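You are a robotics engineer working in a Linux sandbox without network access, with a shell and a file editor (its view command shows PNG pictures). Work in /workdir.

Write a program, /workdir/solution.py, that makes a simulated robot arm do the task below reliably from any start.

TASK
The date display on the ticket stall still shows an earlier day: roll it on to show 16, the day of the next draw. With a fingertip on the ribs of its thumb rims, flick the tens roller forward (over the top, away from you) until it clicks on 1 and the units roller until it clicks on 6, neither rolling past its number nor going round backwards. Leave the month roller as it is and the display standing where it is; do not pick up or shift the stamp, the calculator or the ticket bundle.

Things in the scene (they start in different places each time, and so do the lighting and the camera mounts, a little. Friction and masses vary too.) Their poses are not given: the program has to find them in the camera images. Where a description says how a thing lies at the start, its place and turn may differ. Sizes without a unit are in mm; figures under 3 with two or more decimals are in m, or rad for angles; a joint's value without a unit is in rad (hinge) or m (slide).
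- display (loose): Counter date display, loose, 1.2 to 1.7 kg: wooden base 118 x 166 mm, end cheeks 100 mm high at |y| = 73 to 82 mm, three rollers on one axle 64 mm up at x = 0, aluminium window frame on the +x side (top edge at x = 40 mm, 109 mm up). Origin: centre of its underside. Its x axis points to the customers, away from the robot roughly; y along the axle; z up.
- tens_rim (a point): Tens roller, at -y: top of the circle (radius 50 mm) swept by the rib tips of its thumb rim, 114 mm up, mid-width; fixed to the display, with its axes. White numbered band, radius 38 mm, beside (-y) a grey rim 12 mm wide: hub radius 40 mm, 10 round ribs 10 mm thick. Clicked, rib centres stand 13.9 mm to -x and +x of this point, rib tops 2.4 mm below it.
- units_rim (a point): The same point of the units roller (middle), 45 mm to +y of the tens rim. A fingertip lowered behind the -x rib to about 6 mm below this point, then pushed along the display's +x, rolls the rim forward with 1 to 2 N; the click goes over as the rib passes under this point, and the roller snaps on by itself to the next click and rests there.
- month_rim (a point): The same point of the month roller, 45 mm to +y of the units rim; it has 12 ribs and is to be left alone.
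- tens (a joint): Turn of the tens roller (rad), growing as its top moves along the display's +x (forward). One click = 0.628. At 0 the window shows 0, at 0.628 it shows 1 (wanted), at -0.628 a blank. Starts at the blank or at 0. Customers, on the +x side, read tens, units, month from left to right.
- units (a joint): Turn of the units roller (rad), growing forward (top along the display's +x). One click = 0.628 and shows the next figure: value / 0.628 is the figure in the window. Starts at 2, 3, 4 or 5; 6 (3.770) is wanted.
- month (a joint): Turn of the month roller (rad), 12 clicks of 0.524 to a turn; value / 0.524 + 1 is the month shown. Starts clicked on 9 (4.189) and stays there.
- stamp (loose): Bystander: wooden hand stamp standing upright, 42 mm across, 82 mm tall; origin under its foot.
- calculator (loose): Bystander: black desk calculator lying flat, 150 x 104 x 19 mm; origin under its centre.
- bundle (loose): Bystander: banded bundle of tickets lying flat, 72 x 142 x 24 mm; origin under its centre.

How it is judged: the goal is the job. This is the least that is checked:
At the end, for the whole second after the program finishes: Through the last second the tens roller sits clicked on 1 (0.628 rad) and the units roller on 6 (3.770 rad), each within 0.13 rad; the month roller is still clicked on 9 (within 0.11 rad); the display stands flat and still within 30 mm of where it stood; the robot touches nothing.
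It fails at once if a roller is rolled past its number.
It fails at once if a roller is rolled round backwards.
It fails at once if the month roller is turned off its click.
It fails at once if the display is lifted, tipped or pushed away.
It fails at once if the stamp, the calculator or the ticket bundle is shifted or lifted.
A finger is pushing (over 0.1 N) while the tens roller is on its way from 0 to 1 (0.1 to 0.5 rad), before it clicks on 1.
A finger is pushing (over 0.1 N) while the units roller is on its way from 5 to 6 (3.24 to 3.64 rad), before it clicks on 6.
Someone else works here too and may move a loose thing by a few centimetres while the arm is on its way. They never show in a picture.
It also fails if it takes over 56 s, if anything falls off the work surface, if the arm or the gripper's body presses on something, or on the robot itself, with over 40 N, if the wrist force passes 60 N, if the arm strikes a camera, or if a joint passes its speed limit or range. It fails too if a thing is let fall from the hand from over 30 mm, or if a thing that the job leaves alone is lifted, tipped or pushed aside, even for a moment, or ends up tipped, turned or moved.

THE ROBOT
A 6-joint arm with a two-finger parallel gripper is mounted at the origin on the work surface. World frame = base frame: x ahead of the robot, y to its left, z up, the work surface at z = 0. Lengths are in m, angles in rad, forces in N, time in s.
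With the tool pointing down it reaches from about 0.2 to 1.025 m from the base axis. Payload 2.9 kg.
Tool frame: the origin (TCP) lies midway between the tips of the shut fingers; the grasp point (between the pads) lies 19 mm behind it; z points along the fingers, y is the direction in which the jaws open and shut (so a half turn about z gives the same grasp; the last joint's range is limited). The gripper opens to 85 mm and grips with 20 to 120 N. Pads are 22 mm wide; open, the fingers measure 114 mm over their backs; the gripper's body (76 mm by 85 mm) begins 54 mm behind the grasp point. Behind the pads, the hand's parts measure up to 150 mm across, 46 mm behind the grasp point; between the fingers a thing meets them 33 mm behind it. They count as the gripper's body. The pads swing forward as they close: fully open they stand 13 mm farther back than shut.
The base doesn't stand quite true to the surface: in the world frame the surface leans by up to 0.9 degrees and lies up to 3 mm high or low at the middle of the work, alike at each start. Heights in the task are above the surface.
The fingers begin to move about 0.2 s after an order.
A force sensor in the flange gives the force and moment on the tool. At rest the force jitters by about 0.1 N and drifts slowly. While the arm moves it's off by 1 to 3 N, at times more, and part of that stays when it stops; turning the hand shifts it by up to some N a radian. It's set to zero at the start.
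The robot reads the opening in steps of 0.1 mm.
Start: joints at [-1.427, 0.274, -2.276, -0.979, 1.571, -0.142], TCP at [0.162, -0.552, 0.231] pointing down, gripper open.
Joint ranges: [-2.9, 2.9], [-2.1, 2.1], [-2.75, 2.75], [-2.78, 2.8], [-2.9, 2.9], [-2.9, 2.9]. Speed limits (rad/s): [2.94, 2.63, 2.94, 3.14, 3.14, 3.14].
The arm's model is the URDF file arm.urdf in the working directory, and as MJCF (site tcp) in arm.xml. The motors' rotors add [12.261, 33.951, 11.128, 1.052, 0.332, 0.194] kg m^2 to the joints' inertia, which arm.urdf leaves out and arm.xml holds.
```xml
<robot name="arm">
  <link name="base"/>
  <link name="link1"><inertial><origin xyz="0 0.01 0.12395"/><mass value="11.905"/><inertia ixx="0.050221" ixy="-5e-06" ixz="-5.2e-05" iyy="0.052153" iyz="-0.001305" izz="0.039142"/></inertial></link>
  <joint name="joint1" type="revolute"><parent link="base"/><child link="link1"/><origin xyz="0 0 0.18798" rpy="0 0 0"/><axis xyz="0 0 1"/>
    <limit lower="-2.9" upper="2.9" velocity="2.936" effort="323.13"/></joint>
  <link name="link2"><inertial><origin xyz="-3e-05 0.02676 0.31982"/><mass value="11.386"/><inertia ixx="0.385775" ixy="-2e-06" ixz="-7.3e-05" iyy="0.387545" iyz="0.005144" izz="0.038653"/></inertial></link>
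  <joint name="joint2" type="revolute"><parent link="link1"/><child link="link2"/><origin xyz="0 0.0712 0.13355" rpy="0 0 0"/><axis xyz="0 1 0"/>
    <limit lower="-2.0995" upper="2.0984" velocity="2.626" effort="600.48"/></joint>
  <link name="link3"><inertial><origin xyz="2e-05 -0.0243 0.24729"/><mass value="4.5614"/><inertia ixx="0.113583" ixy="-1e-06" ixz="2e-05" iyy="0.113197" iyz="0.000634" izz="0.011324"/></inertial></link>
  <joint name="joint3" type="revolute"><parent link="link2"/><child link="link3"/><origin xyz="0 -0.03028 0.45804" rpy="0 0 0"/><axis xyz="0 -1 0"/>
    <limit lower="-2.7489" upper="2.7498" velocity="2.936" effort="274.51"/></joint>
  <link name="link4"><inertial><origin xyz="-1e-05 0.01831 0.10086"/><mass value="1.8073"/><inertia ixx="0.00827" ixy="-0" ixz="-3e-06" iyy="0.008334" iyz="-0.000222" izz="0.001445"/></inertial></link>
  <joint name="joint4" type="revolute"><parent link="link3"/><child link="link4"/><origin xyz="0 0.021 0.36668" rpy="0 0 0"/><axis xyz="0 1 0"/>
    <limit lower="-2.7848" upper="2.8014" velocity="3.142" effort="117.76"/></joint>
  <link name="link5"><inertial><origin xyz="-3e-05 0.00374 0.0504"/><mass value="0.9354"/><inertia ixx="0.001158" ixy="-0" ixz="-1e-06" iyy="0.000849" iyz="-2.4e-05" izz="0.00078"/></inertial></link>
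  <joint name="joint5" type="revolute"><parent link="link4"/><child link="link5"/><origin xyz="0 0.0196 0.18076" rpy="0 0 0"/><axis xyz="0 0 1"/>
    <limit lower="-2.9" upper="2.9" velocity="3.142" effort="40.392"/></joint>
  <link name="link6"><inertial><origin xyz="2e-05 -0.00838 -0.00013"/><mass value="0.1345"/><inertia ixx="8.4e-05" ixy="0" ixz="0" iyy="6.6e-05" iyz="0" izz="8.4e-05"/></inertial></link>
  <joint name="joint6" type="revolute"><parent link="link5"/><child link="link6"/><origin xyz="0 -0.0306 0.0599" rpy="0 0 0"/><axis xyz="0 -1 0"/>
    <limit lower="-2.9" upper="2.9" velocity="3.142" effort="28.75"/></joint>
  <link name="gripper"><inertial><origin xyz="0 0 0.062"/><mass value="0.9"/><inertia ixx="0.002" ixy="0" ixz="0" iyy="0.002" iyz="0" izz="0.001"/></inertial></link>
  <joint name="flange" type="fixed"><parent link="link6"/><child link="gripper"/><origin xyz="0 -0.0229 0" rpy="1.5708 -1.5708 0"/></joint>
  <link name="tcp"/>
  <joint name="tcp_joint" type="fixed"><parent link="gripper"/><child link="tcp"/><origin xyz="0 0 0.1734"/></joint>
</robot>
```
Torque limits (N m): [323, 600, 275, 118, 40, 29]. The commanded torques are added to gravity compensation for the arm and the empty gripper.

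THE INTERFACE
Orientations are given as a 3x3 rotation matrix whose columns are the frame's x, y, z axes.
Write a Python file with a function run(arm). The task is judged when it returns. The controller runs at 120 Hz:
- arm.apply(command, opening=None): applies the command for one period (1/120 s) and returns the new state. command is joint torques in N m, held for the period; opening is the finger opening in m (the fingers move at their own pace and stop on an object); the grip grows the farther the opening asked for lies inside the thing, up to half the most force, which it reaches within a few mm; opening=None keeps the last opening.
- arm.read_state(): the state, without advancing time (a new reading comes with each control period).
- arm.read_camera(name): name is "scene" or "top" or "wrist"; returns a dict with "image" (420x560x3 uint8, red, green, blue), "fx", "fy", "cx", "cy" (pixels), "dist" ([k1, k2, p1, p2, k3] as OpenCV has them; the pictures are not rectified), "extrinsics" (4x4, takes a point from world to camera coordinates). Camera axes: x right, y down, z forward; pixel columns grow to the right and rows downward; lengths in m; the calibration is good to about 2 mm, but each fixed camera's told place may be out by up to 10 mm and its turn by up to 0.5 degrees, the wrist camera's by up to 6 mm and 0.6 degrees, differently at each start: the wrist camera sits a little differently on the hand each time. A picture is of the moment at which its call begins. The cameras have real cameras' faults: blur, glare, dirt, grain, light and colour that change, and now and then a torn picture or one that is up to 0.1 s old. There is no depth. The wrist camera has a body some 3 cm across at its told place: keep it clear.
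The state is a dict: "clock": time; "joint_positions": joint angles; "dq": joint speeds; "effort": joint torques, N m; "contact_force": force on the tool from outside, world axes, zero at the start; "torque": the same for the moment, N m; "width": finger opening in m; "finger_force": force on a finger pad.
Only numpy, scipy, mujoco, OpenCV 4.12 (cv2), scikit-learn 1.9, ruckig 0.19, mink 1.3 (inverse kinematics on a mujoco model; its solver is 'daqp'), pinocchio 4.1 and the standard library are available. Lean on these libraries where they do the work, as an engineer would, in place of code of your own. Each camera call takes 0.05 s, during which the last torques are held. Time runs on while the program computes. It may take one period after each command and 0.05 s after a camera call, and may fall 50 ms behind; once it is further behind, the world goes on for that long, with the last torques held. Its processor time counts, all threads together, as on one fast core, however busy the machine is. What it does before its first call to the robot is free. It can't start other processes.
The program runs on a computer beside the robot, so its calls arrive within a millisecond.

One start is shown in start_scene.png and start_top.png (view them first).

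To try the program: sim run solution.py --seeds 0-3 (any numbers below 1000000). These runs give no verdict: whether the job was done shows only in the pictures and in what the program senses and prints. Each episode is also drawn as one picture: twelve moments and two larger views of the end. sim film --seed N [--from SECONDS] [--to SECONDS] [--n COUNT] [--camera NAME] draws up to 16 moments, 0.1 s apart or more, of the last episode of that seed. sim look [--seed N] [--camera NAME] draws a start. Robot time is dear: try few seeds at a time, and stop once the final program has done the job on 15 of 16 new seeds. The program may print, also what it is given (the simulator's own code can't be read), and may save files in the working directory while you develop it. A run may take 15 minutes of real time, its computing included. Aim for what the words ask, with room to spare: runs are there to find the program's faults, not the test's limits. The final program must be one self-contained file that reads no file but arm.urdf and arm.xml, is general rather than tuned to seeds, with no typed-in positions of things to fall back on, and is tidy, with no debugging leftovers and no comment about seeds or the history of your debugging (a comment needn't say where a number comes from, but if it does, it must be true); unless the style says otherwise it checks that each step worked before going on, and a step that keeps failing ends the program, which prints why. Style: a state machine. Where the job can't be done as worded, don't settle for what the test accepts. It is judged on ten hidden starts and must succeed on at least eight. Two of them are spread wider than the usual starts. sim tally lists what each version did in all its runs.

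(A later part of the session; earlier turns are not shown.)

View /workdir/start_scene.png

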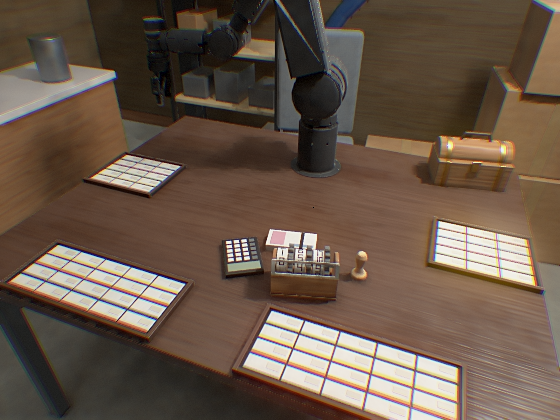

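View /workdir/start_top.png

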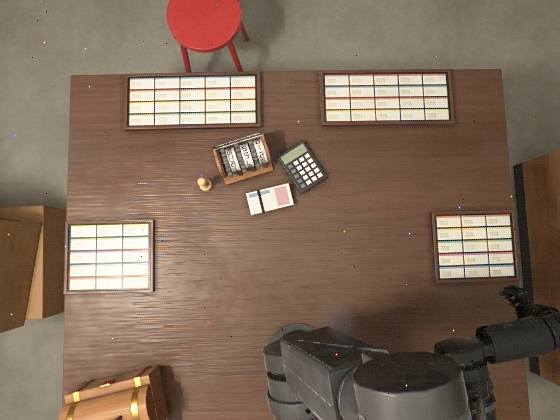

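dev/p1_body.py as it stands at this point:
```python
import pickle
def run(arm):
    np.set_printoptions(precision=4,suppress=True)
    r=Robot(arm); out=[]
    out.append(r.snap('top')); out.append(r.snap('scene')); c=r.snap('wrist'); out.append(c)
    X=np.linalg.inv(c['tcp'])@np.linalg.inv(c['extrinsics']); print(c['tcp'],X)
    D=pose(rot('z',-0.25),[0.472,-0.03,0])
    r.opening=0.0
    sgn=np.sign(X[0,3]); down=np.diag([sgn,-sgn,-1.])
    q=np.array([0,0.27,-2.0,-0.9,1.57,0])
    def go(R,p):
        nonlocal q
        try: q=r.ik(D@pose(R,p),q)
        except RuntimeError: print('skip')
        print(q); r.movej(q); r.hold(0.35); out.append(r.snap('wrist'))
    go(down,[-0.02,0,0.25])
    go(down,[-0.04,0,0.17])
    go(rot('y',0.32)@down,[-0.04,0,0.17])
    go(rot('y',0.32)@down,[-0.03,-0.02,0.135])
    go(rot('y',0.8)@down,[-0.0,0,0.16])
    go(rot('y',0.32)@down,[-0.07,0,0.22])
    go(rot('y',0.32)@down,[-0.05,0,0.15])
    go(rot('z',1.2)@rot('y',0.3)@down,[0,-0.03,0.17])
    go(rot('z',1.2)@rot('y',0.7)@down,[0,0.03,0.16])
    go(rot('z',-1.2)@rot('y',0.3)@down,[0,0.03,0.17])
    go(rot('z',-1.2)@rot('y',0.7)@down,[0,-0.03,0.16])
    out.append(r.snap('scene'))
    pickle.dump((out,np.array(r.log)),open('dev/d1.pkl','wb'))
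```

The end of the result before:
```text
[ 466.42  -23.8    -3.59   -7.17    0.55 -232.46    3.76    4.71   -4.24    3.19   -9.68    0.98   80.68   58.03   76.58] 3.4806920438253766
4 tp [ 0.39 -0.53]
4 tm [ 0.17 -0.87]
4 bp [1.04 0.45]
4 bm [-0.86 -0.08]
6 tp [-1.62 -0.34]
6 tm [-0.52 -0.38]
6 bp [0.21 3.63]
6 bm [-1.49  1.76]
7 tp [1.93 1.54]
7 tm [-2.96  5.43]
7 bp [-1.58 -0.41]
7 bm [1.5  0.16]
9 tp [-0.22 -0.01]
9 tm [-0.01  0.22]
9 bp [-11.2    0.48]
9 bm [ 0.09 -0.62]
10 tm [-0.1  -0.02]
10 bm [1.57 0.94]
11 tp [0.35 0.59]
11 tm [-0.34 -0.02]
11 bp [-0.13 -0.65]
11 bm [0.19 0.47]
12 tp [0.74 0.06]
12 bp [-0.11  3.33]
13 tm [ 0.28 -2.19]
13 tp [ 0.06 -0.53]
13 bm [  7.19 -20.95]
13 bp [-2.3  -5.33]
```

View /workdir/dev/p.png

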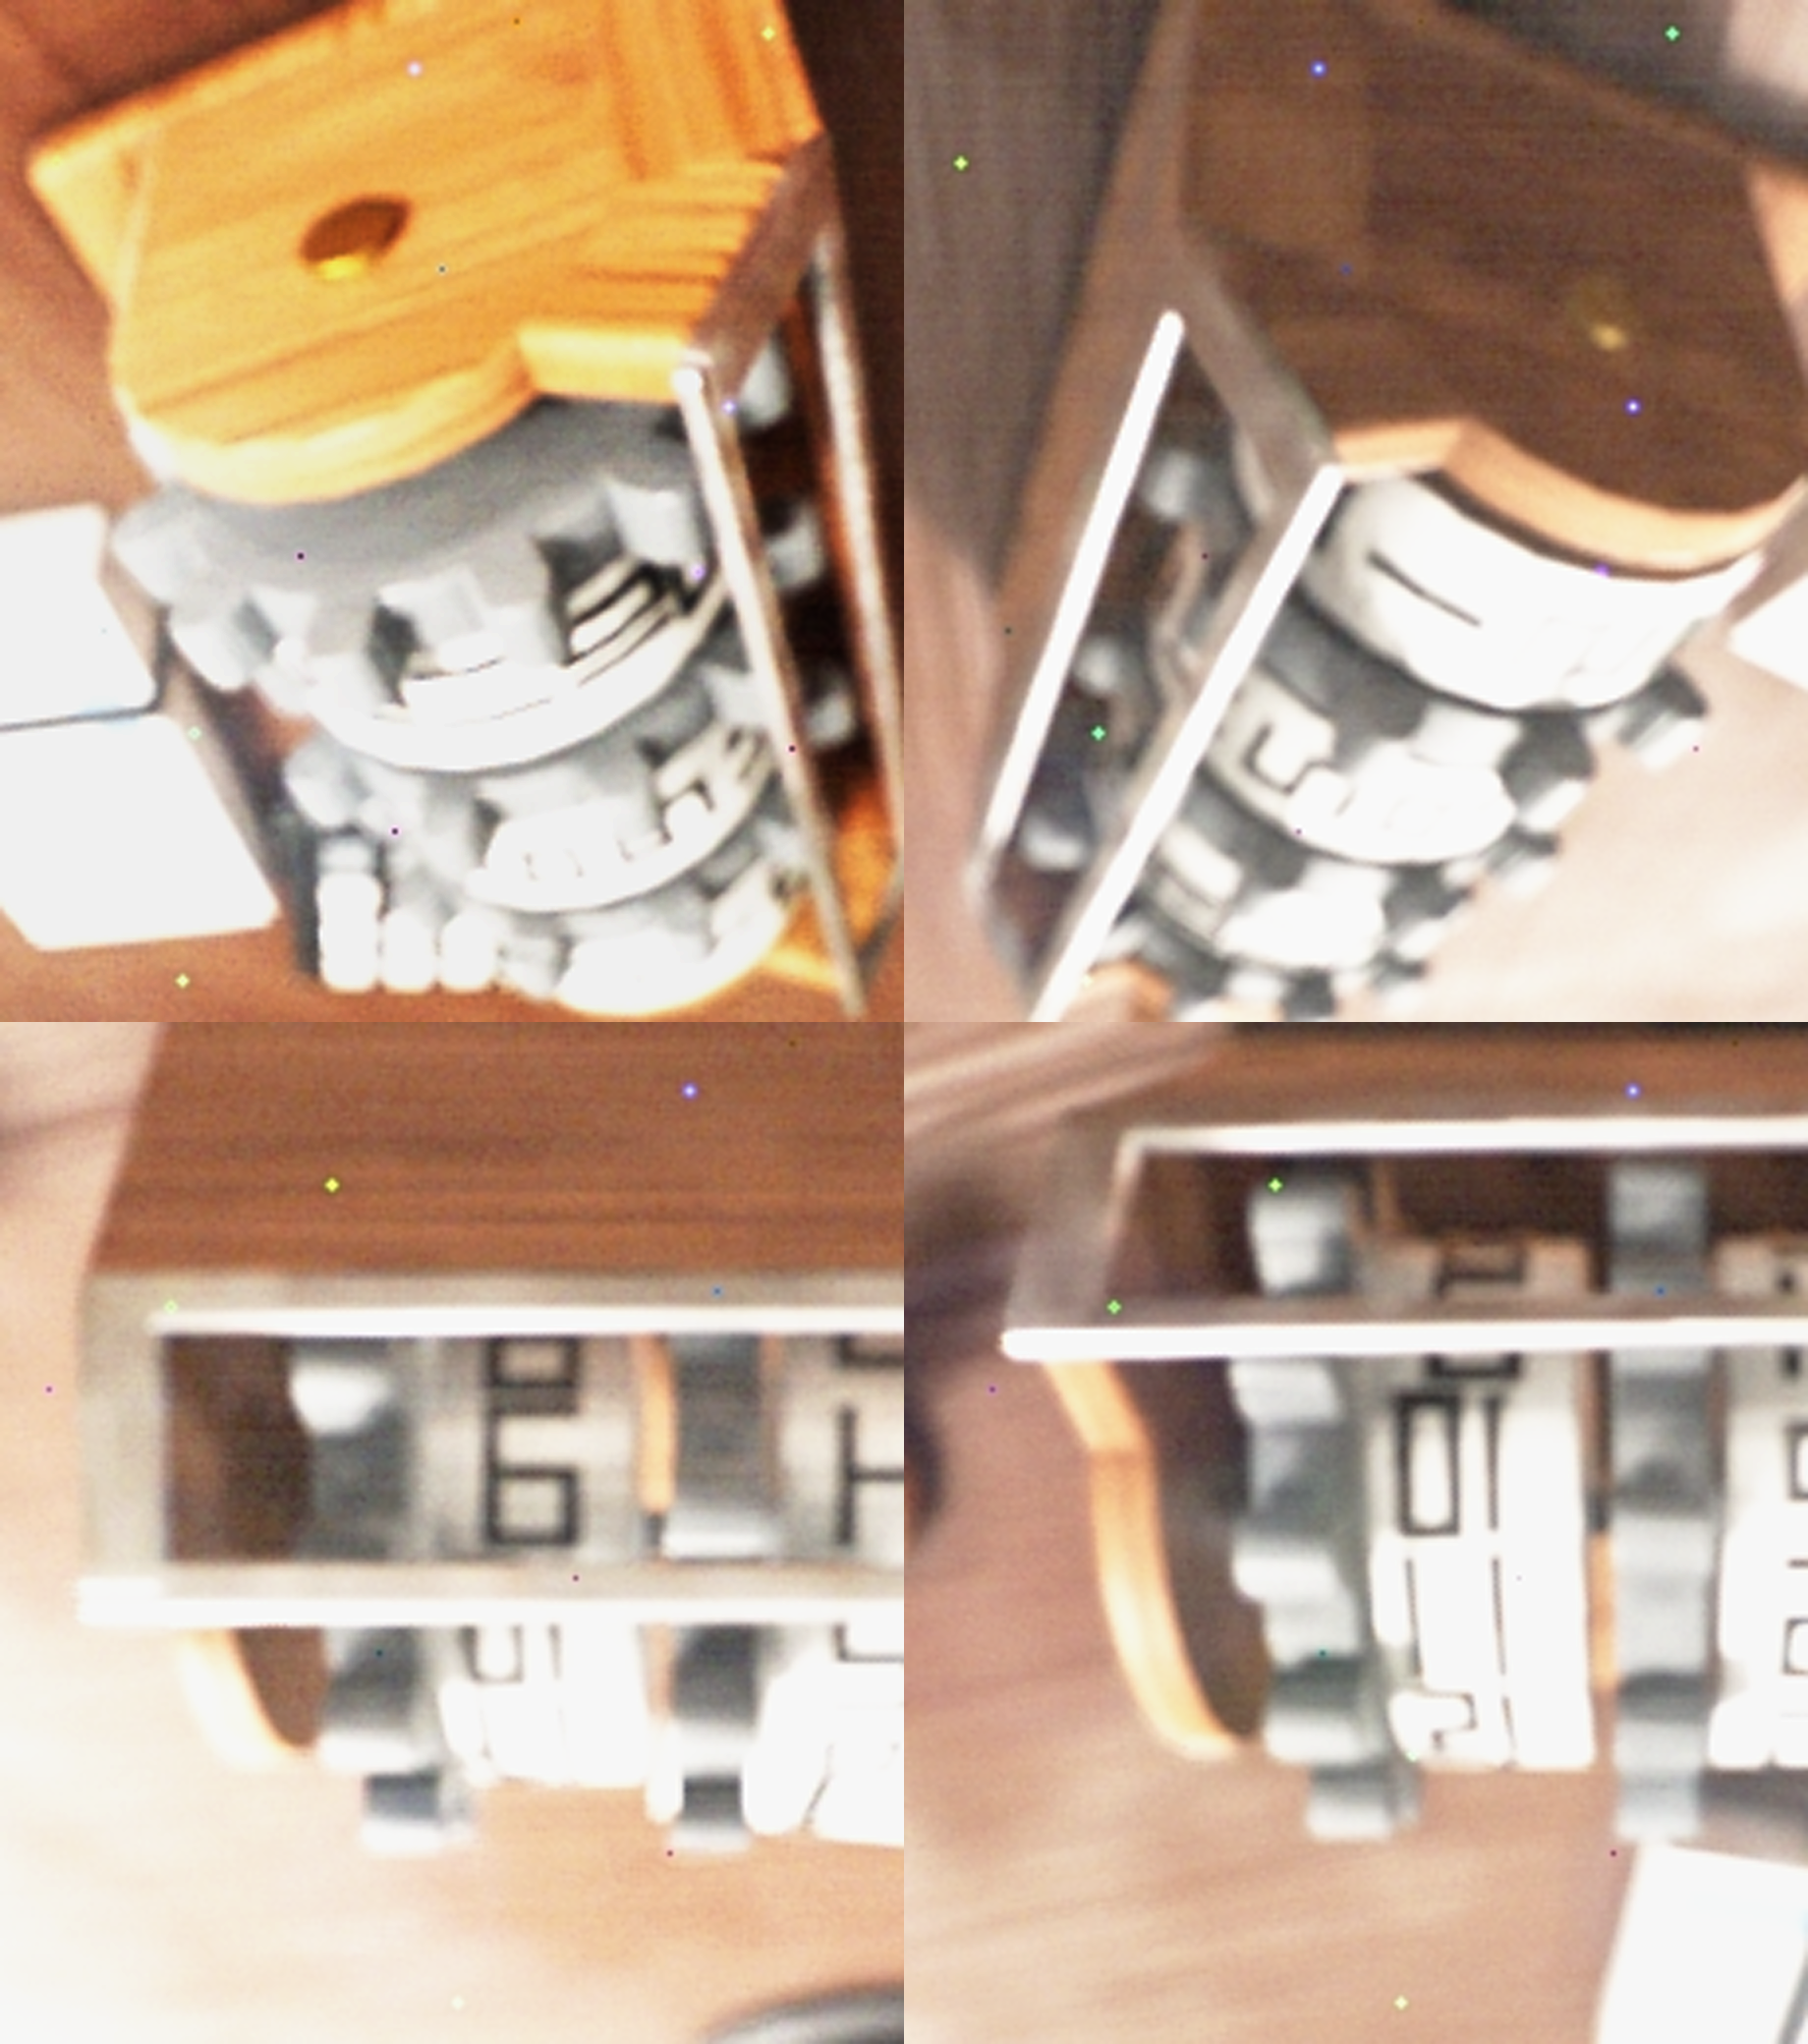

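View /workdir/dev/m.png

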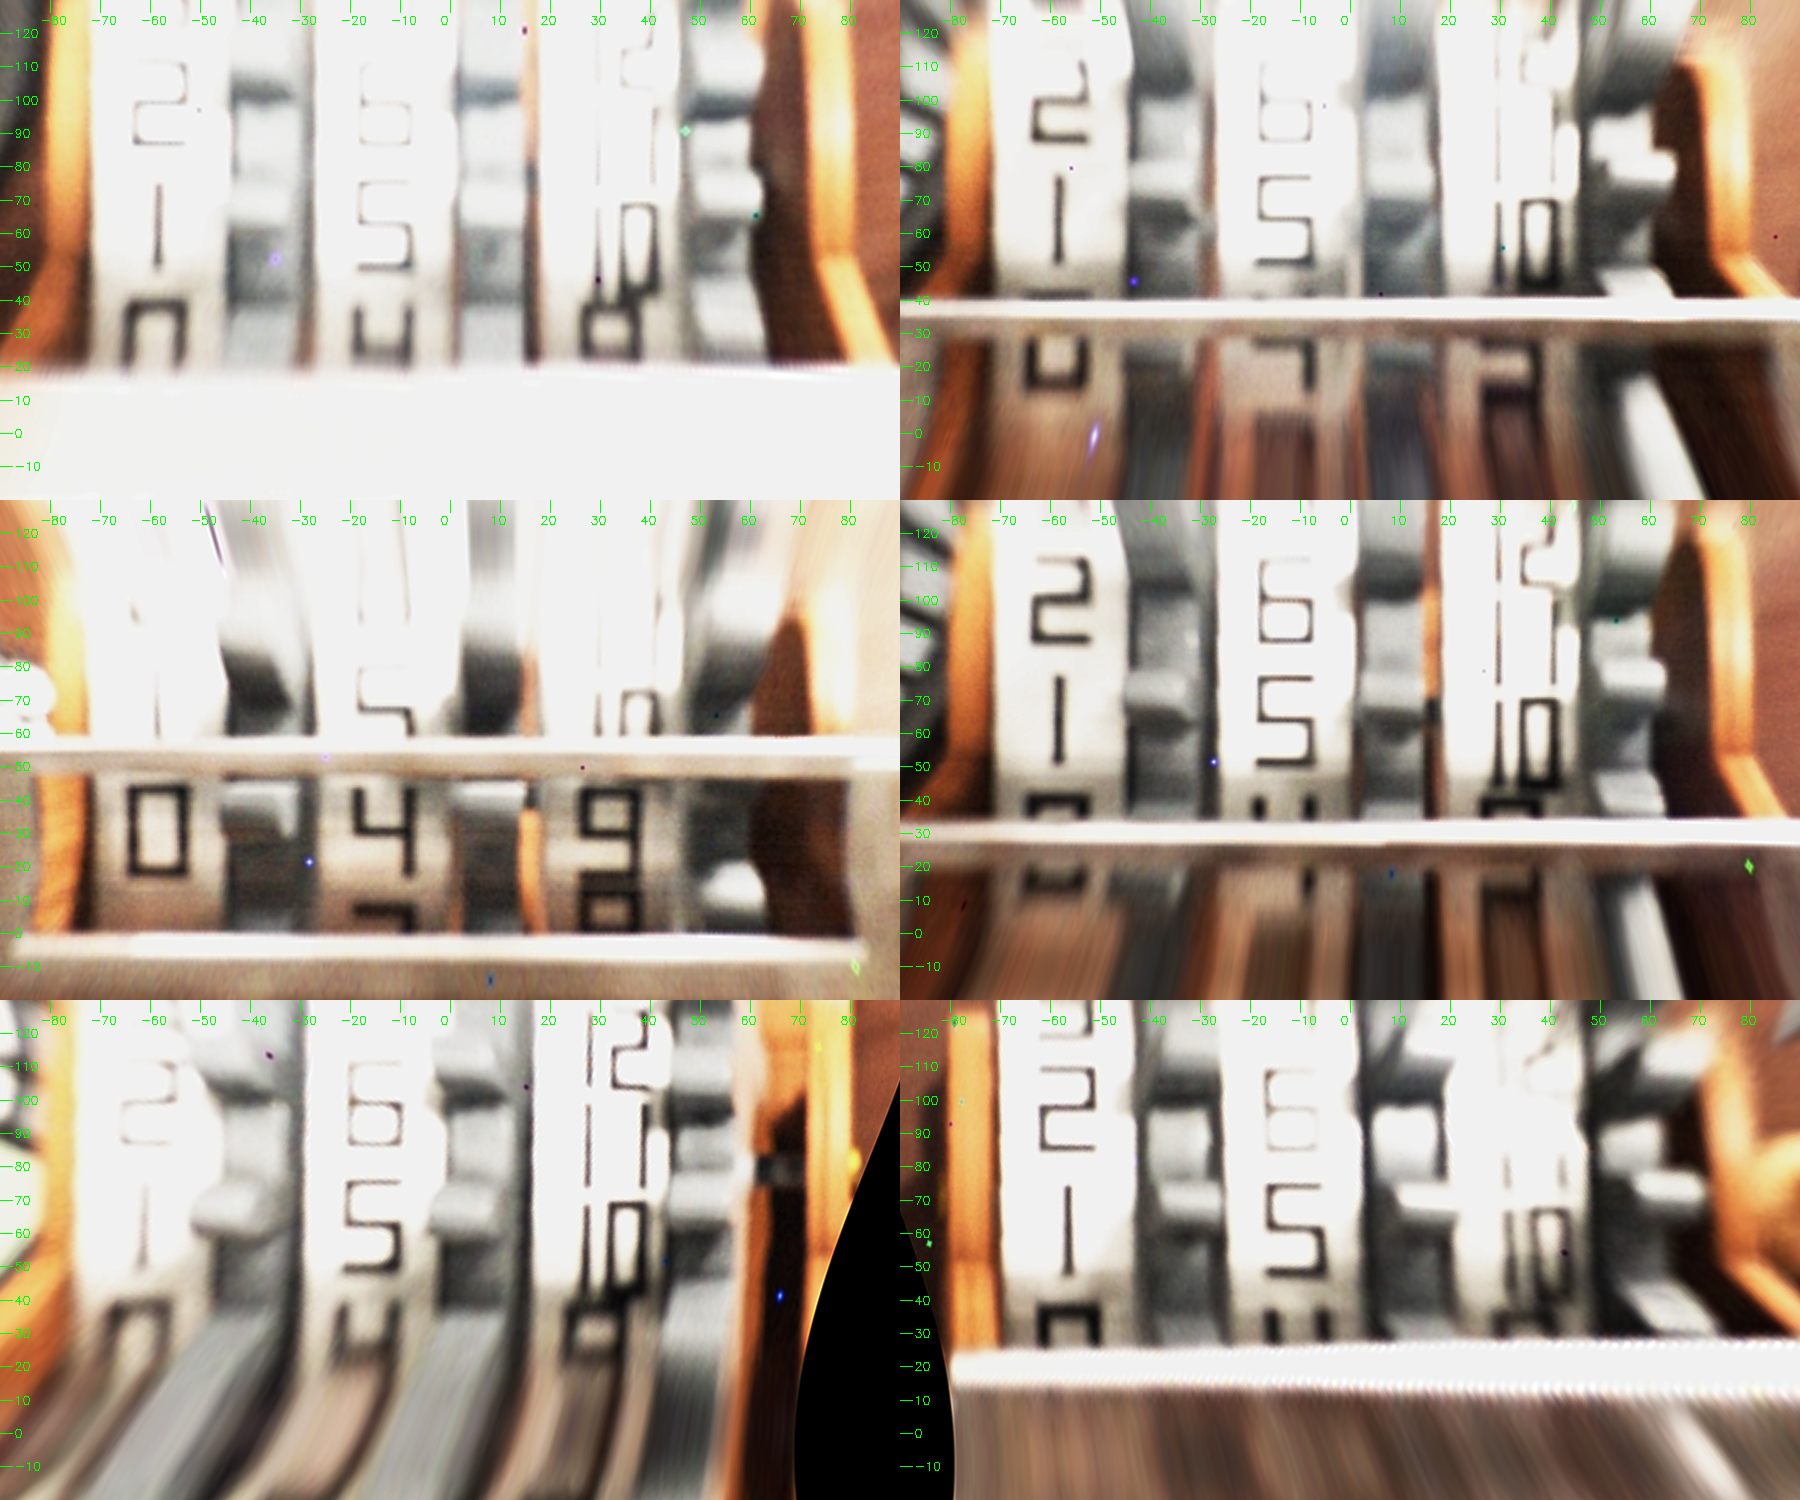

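```bash
cd /workdir; cat > dev/vis.py <<'E'
from dataclasses import dataclass
import cv2, mujoco, numpy as np
from scipy.ndimage import gaussian_filter1d, maximum_filter1d
from scipy.optimize import least_squares
from scipy.spatial.transform import Rotation
MM=1e-3
def pose(turn=(0,0,0),place=(0,0,0)):
    T=np.eye(4);T[:3,:3]=Rotation.from_rotvec(turn).as_matrix();T[:3,3]=place;return T
def twist(v): return pose(v[3:],v[:3])
def untwist(T): return np.r_[T[:3,3],Rotation.from_matrix(T[:3,:3]).as_rotvec()]
def carry(T,p): return p@T[:3,:3].T+T[:3,3]
inv=np.linalg.inv

G=dict(b0=-72.,b1=-44.,r1=-32.,ink_y=-58.,ink_r=38.6,win=30.,hw=5.4,hh=8.3,fo=57.5,fi=54.5,ft=19.,fw=14.,fy=82.,fyi=73.,ch=36.,m1=-2.3,m2=6.,mw=2.9)
AXLE=64*MM; PITCH=45*MM; CLICK=2*np.pi/10
def around(angle,radial,y,across=0.):
    angle,radial,y,across=np.broadcast_arrays(angle,radial,y,across)
    c,s=np.cos(angle),np.sin(angle)
    return np.stack([radial*c-across*s,y,AXLE+radial*s+across*c],-1)
SEG={'a':((-1,1),(1,1)),'b':((1,1),(1,0)),'c':((1,0),(1,-1)),'d':((-1,-1),(1,-1)),'e':((-1,0),(-1,-1)),'f':((-1,1),(-1,0)),'g':((-1,0),(1,0)),'i':((0,1),(0,0)),'j':((0,0),(0,-1))}
GLY={'0':'abcdef','1':'ij','2':'abged','3':'abgcd','4':'fgbc','5':'afgcd','6':'afgecd','7':'abc','8':'abcdefg','9':'abfgcd',' ':''}
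def strokes(roller,shown,g):
    """ink segments"""
    out=[]; n=12 if roller==2 else 10
    for k in range(-1,4):
        a=np.radians(g['win'])+k*2*np.pi/n; v=shown+k
        text=str((v-1)%12+1) if roller==2 else str(v%10) if roller==1 or 0<=v<=3 else ' '
        lay=[(0,g['hw'])] if len(text)==1 else [(g['m1'],g['mw']),(g['m2'],g['mw'])]
        for ch,(y0,w) in zip(text,lay):
            for s in GLY[ch]:
                u=np.array(SEG[s],float)
                out.append(around(a,g['ink_r']*MM,(g['ink_y']+y0+u[:,0]*w)*MM+roller*PITCH,u[:,1]*g['hh']*MM))
    return out
def along(seg,f):
    seg=np.array(seg); d=seg[:,1]-seg[:,0]; f=np.array(f)
    p=(seg[:,None,0]+f[:,None]*d[:,None]).reshape(-1,3)
    return p,np.repeat(d/np.linalg.norm(d,axis=1)[:,None],len(f),0)
EDGE,BAND,INK=0,1,2
def features(eye,figs,g=G):
    out=[]
    def arc(r,y,a,kind,sign=1):
        a=np.radians(a); out.append((around(a,r,y),sign*np.stack([-np.sin(a),0*a,np.cos(a)],-1),kind))
    full=np.arange(10,150,6.)
    for k in range(3):
        b0,b1,r1=[g[n]*MM+k*PITCH for n in('b0','b1','r1')]
        gaps=np.add.outer(np.arange(18,150,36.),[-5,0,5]).ravel() if k<2 else np.add.outer(np.arange(30,150,30.),[-3,3]).ravel()
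        arc(.038,b0,full,BAND)
        if eye[1]<b1: arc(.038,b1,full,BAND,-1)
        else: arc(.040,b1,gaps,BAND,-1)
        arc(.040,r1,gaps,EDGE)
        rel=eye-[0,0,AXLE]; a=np.arctan2(rel[2],rel[0])+np.arccos(.038/np.hypot(rel[0],rel[2]))-.02
        out.append((*along([around(a,.038,[b0,b1])],[.15,.3,.5,.7,.85]),EDGE))
    for y in(-.082,-.073,.073,.082): arc(g['ch']*MM,y,np.arange(64,150,6.),EDGE)
    w=np.radians(g['win']); fo,fi,ft,fw,fy,fyi=[g[n]*MM for n in('fo','fi','ft','fw','fy','fyi')]
    for r,t in((fo,ft),(fi,ft),(fo,fw),(fo,-fw),(fi,-fw),(fo,-ft)):
        out.append((*along([around(w,r,[-.07,.07],t)],np.linspace(0,1,22)),EDGE))
    for y in(-fy,-fyi,fyi,fy): out.append((*along([around(w,fo,y,[-.012,.012])],np.linspace(0,1,7)),EDGE))
    for k,f in enumerate(figs):
        if f is not None: out.append((*along(strokes(k,f,g),[.25,.5,.75]),INK))
    return np.vstack([o[0] for o in out]),np.vstack([o[1] for o in out]),np.concatenate([[o[2]]*len(o[0]) for o in out]),np.concatenate([[i]*len(o[0]) for i,o in enumerate(out)])

TABLE,WOOD,ALU,WHITE,GREY=(.35,1),(.45,1),(.7,0),(1,0),(.4,0)
class Solid:
    def __init__(s,g=G):
        spec=mujoco.MjSpec(); s.looks=[]
        def box(c,h,look,tilt=0.):
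            spec.worldbody.add_geom(type=mujoco.mjtGeom.mjGEOM_BOX,pos=c,size=h,quat=[np.cos(tilt/2),0,-np.sin(tilt/2),0]); s.looks.append(look)
        def disc(c,r,h,look):
            spec.worldbody.add_geom(type=mujoco.mjtGeom.mjGEOM_CYLINDER,pos=c,size=[r,h,0],quat=[1,1,0,0]); s.looks.append(look)
        w=np.radians(g['win']); fo,fi,ft,fw,fy,fyi=[g[n]*MM for n in('fo','fi','ft','fw','fy','fyi')]
        box([0,0,.006],[.059,.083,.006],WOOD); box([.056,0,.038],[.002,.082,.037],WOOD)
        for sd in(-1,1):
            disc([0,sd*.0775,AXLE],.036,.0045,WOOD); box([.01,sd*.0775,.032],[.046,.0045,.032],WOOD)
            box(around(w,.04,sd*.0775),[.014,.0045,.018],WOOD,w)
            box(around(w,(fo+fi)/2,0,sd*(ft+fw)/2),[(fo-fi)/2,fy,(ft-fw)/2],ALU,w)
            box(around(w,(fo+fi)/2,sd*(fy+fyi)/2),[(fo-fi)/2,(fy-fyi)/2,ft],ALU,w)
        for k in range(3):
            b0,b1,r1=[g[n]*MM+k*PITCH for n in('b0','b1','r1')]
            disc([0,(b0+b1)/2,AXLE],.038,(b1-b0)/2,WHITE); disc([0,(b1+r1)/2,AXLE],.04,(r1-b1)/2,GREY)
            n=12 if k==2 else 10
            for a in np.pi/2+(np.arange(-3,3)+.5)*2*np.pi/n: disc(around(a,.045,(b1+r1)/2),.005,(r1-b1)/2,GREY)
        s.looks=np.array(s.looks+[TABLE]); s.m=spec.compile(); s.d=mujoco.MjData(s.m); mujoco.mj_forward(s.m,s.d)
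    def cast(s,eye,pts):
        v=pts-eye; L=np.linalg.norm(v,axis=1); n=len(v); gid=np.zeros(n,np.int32); dist=np.zeros(n)
        mujoco.mj_multiRay(s.m,s.d,eye,(v/L[:,None]).ravel(),None,1,-1,gid,dist,None,n,10.)
        return gid,np.where(gid<0,np.inf,dist-L)
    def visible(s,eye,pts): return s.cast(eye,pts)[1]>-1.2*MM
class View:
    def __init__(s,c,rows=None):
        s.image=cv2.GaussianBlur(c['image'].astype(np.float32),(0,0),.8); s.E=c['extrinsics']; s.dist=c['dist']
        s.K=np.array([[c['fx'],0,c['cx']],[0,c['fy'],c['cy']],[0,0,1]]); s.rows=rows or s.image.shape[0]
    def project(s,T,p):
        P=carry(T,p); x=P[...,0]/P[...,2]; y=P[...,1]/P[...,2]; k1,k2,p1,p2,k3=s.dist; r=np.minimum(x*x+y*y,1.5); f=1+r*(k1+r*(k2+r*k3))
        return np.stack([s.K[0,0]*(x*f+2*p1*x*y+p2*(r+2*x*x))+s.K[0,2],s.K[1,1]*(y*f+p1*(r+2*y*y)+2*p2*x*y)+s.K[1,2]],-1)
    def inside(s,uv,m=3): return (uv>m).all(-1)&(uv[...,0]<s.image.shape[1]-m)&(uv[...,1]<s.rows-m)
    def sample(s,uv): return cv2.remap(s.image,uv.astype(np.float32),None,cv2.INTER_LINEAR,borderMode=cv2.BORDER_REPLICATE)
CELL=2.5*MM; LEVEL=.092
def grid(hx,hy,cell=CELL):
    x,y=np.meshgrid(np.arange(-round(hx/cell),round(hx/cell)+1)*cell,np.arange(-round(hy/cell),round(hy/cell)+1)*cell,indexing='ij')
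    return np.stack([x,y,0*x+LEVEL],-1)
def detail(a): return cv2.GaussianBlur(a,(0,0),.8)-.8*cv2.GaussianBlur(a,(0,0),6)
def search(solid,view,T,eye,span,turns):
    """T: camera from guess"""
    tg=grid(.0625,.095); looks=solid.looks[solid.cast(eye,tg.reshape(-1,3))[0]].reshape(*tg.shape[:2],2).astype(np.float32)
    tm=detail(looks); pts=grid(.0625+span,.095+span); res=[]
    for turn in turns:
        R=pose((0,0,turn)); uv=view.project(T@R,pts); im=view.sample(uv)+8
        ch=detail(np.dstack([np.log(im.mean(-1)),(im[...,0]-im[...,2])/im.sum(-1)]))
        sc=sum(cv2.matchTemplate(ch[...,k].copy(),tm[...,k].copy(),cv2.TM_CCOEFF_NORMED) for k in range(2))/2
        h=np.array(tg.shape[:2])//2; c=pts[h[0]:-h[0],h[1]:-h[1]]
        sc[~view.inside(uv[h[0]:-h[0],h[1]:-h[1]])]=-1
        i=np.unravel_index(sc.argmax(),sc.shape); res.append((sc[i],R@pose(place=c[i]*[1,1,0])))
    return sorted(res,key=lambda r:-r[0])
REACH=18; OFF=np.arange(-REACH,REACH+1.)
def profiles(solid,view,T,figs,g=G):
    eye=inv(T)[:3,3]; p,t,kind,grp=features(eye,figs,g); idx=np.arange(len(p))
    uv=view.project(T,p); d=(view.project(T,p+t*MM)-uv); L=np.linalg.norm(d,axis=1)
    ok=view.inside(uv)&solid.visible(eye,p)&(L>.4)
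    p,kind,uv,d,grp,idx=p[ok],kind[ok],uv[ok],d[ok]/L[ok,None],grp[ok],idx[ok]
    n=np.c_[d[:,1],-d[:,0]]
    line=uv[:,None]+np.arange(-REACH-3,REACH+4)[:,None]*n[:,None]
    prof=sum(view.sample(line+k*d[:,None]) for k in(-1.5,0,1.5))/3
    grad=prof[:,4:-2]-prof[:,2:-4]; lum=prof.mean(-1)
    r=np.select([kind[:,None]==EDGE,kind[:,None]==BAND],[np.sqrt((grad**2).mean(-1)),-grad[...,2]],np.minimum(lum[:,:-6],lum[:,6:])-lum[:,3:-3]).clip(0)
    r=(r/(maximum_filter1d(r,9,axis=1)+6))**2
    J=np.stack([((view.project(T@twist(e*1e-5),p)-uv)*n).sum(1)/1e-5 for e in np.eye(6)],1)
    return r,J,kind,grp,idx,uv,n
def score(r,shift):
    return r[np.arange(len(r)),np.rint(shift+REACH).astype(int).clip(0,2*REACH)].mean(-1)
PRI=np.diag(1/np.array([.02,.02,.02,.02,.02,.1])**2)
def align(r,J,x,widths):
    for w in widths:
        k=r*np.exp(-.5*((OFF-(J@x)[:,None])/w)**2); m=k.sum(1)+1e-9; s=k@OFF/m; c=m/(m+.5)
        H=J.T@(c[:,None]*J); x=np.linalg.solve(H+PRI*10,J.T@(c*s))
    return x,H,s,c
def fit(solid,view,T,figs,wide=True,g=G):
    if wide:
        r,J,*_=profiles(solid,view,T,figs,g)
        eye=inv(T)[:3,3]-[0,0,LEVEL]; eye/=np.linalg.norm(eye)
        ax=np.arange(-4.5,4.6,1.5)*MM
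        a,b,c,d=[v.ravel() for v in np.meshgrid(ax,ax,np.arange(-12,13,4)*MM,np.arange(-.045,.046,.015))]
        X=np.c_[np.c_[a,b,0*a]+c[:,None]*eye,0*a,0*a,d]
        x=X[score(gaussian_filter1d(r,1.,axis=1),X@J.T).argmax()]
        T=T@twist(x)
    r,J,kind,grp,idx,uv,n=profiles(solid,view,T,figs,g)
    x,H,s,c=align(r,J,np.zeros(6),[2]*5+[1.3]*12)
    return T@twist(x),H,score(r,J@x),dict(idx=idx,uv=uv+s[:,None]*n,n=n,c=c,kind=kind,grp=grp,eye=inv(T)[:3,3])
def draw(solid,view,T,figs,g=G,z=2):
    eye=inv(T)[:3,3]; p,t,kind,_=features(eye,figs,g); ok=solid.visible(eye,p)
    im=cv2.resize(view.image[:290,:,::-1].astype(np.uint8),None,fx=z,fy=z,interpolation=cv2.INTER_CUBIC)
    for u,k in zip(view.project(T,p[ok]),kind[ok]): cv2.circle(im,tuple(((u+.5)*z*16-8).astype(int)),20,[(255,0,0),(0,170,0),(0,0,255)][k],-1,cv2.LINE_AA,4)
    return im
E
cat > dev/t1.py <<'E'
import sys,pickle,time; sys.path.insert(0,'dev')
from vis import *
np.set_printoptions(precision=2,suppress=True,linewidth=200)
o,l=pickle.load(open('dev/d1.pkl','rb')); S=Solid()
ims=[]
for s in range(24):
    c=dict(o[0]); c['image']=cv2.imread(f'dev/looks/top_{s}.png')[...,::-1]; v=View(c); G0=pose(place=(.6,0,0))
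    t=time.time(); R=search(S,v,v.E@G0,np.array([-.2,0,1.2]),.42,np.radians(np.arange(-75,76,7.5))); t=time.time()-t
    D=G0@R[0][1]; oth=[r[0] for r in R if np.linalg.norm(r[1][:3,3]-R[0][1][:3,3])>.03]
    print(s,round(R[0][0],2),round(oth[0],2),untwist(D)[[0,1,5]],round(t,2))
    im=c['image'][...,::-1].copy(); cv2.polylines(im,[v.project(v.E@D,np.array([[.04,.083,.109],[-.04,.083,.09],[-.04,-.083,.09],[.04,-.083,.109]])).round().astype(np.int32)],False,(0,255,0)); ims.append(im[60:340,130:430])
    if s==0: D0=D
cv2.imwrite('dev/m.png',np.vstack([np.hstack(ims[i*6:i*6+6]) for i in range(4)]))
ims=[]
for c in o[3:14]:
    v=View(c,258); T=v.E@D0; t=time.time()
    R=search(S,v,T,inv(T)[:3,3],.06,np.radians(np.arange(-21,22,3))); t1=time.time()
    T,H,sc,_=fit(S,v,T@R[0][1],(None,None,9)); T,H,sc2,_=fit(S,v,T,(0,4,9),False)
    print(round(R[0][0],2),round(sc,2),round(sc2,2),untwist(inv(v.E)@T)*1e3,t1-t,time.time()-t1); ims.append(draw(S,v,T,(0,4,9),z=2)[:520,100:1000])
cv2.imwrite('dev/p.png',np.vstack([np.hstack(ims[i*2+1:i*2+3]) for i in (0,1,3,4)]))
E
OMP_NUM_THREADS=1 python3 dev/t1.py
```

```text
0 0.64 0.43 [ 0.47 -0.02 -0.26] 0.68
1 0.61 0.44 [0.46 0.18 0.79] 0.65
2 0.61 0.45 [0.52 0.03 0.13] 0.65
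3 0.63 0.44 [ 0.63 -0.15 -0.13] 0.64
4 0.7 0.47 [ 0.58  0.02 -0.39] 0.63
5 0.57 0.49 [ 0.54  0.2  -0.26] 0.63
6 0.6 0.41 [ 0.45 -0.14 -0.39] 0.62
7 0.64 0.46 [ 0.49  0.13 -0.52] 0.65
8 0.63 0.41 [0.45 0.12 0.13] 0.62
9 0.55 0.49 [0.6  0.01 0.13] 0.58
10 0.64 0.49 [ 0.62 -0.17 -0.52] 0.54
11 0.58 0.42 [ 0.49 -0.   -0.52] 0.62
12 0.62 0.41 [0.62 0.27 0.13] 0.57
13 0.64 0.34 [ 0.62  0.22 -0.26] 0.49
14 0.51 0.42 [ 0.63 -0.21 -0.13] 0.5
15 0.69 0.36 [ 0.58  0.06 -0.26] 0.54
16 0.62 0.46 [ 0.5  -0.03 -0.13] 0.52
17 0.61 0.47 [ 0.58 -0.1  -0.13] 0.53
18 0.53 0.47 [ 0.58  0.13 -0.52] 0.48
19 0.64 0.47 [ 0.43  0.23 -0.13] 0.51
20 0.7 0.4 [ 0.54 -0.01 -0.26] 0.52
21 0.62 0.39 [ 0.54  0.05 -0.13] 0.49
22 0.66 0.36 [ 0.58 -0.11  0.39] 0.5
23 0.68 0.4 [0.59 0.06 0.  ] 0.53
0.51 0.36 0.31 [ 462.54  -23.9     0.8    -4.94   10.39 -233.39] 0.0547490119934082 0.04039645195007324
0.56 0.38 0.33 [ 462.94  -25.08   -0.25   -9.47   10.07 -235.09] 0.04887843132019043 0.03360748291015625
0.57 0.39 0.33 [ 465.24  -25.95    0.7   -16.02  -28.12 -232.3 ] 0.04547905921936035 0.03750038146972656
0.48 0.3 0.27 [ 465.08  -26.07    1.44  -14.03  -15.2  -215.35] 0.041857242584228516 0.030669212341308594
0.4 0.28 0.25 [ 466.8   -25.82    2.28   -6.36   -8.55 -245.06] 0.04414081573486328 0.02783656120300293
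0.56 0.49 0.47 [ 464.87  -25.04    0.42   -8.96    4.01 -237.87] 0.04703521728515625 0.02934098243713379
0.56 0.42 0.37 [ 464.19  -25.36    0.62   -6.32    8.98 -238.69] 0.04708433151245117 0.0320432186126709
0.47 0.41 0.33 [ 465.6   -28.95    0.95  -19.31   18.47 -243.83] 0.05074453353881836 0.030246496200561523
0.36 0.29 0.26 [ 465.79  -29.41    2.46  -31.94   18.   -249.48] 0.049370527267456055 0.027736186981201172
0.59 0.34 0.28 [ 465.7   -20.32    0.07    3.37    8.26 -231.35] 0.04275155067443848 0.03691887855529785
0.47 0.31 0.27 [ 467.03  -20.57    1.62    4.28  -16.04 -227.4 ] 0.045516252517700195 0.03166770935058594
```

View /workdir/dev/m.png

View /workdir/dev/p.png

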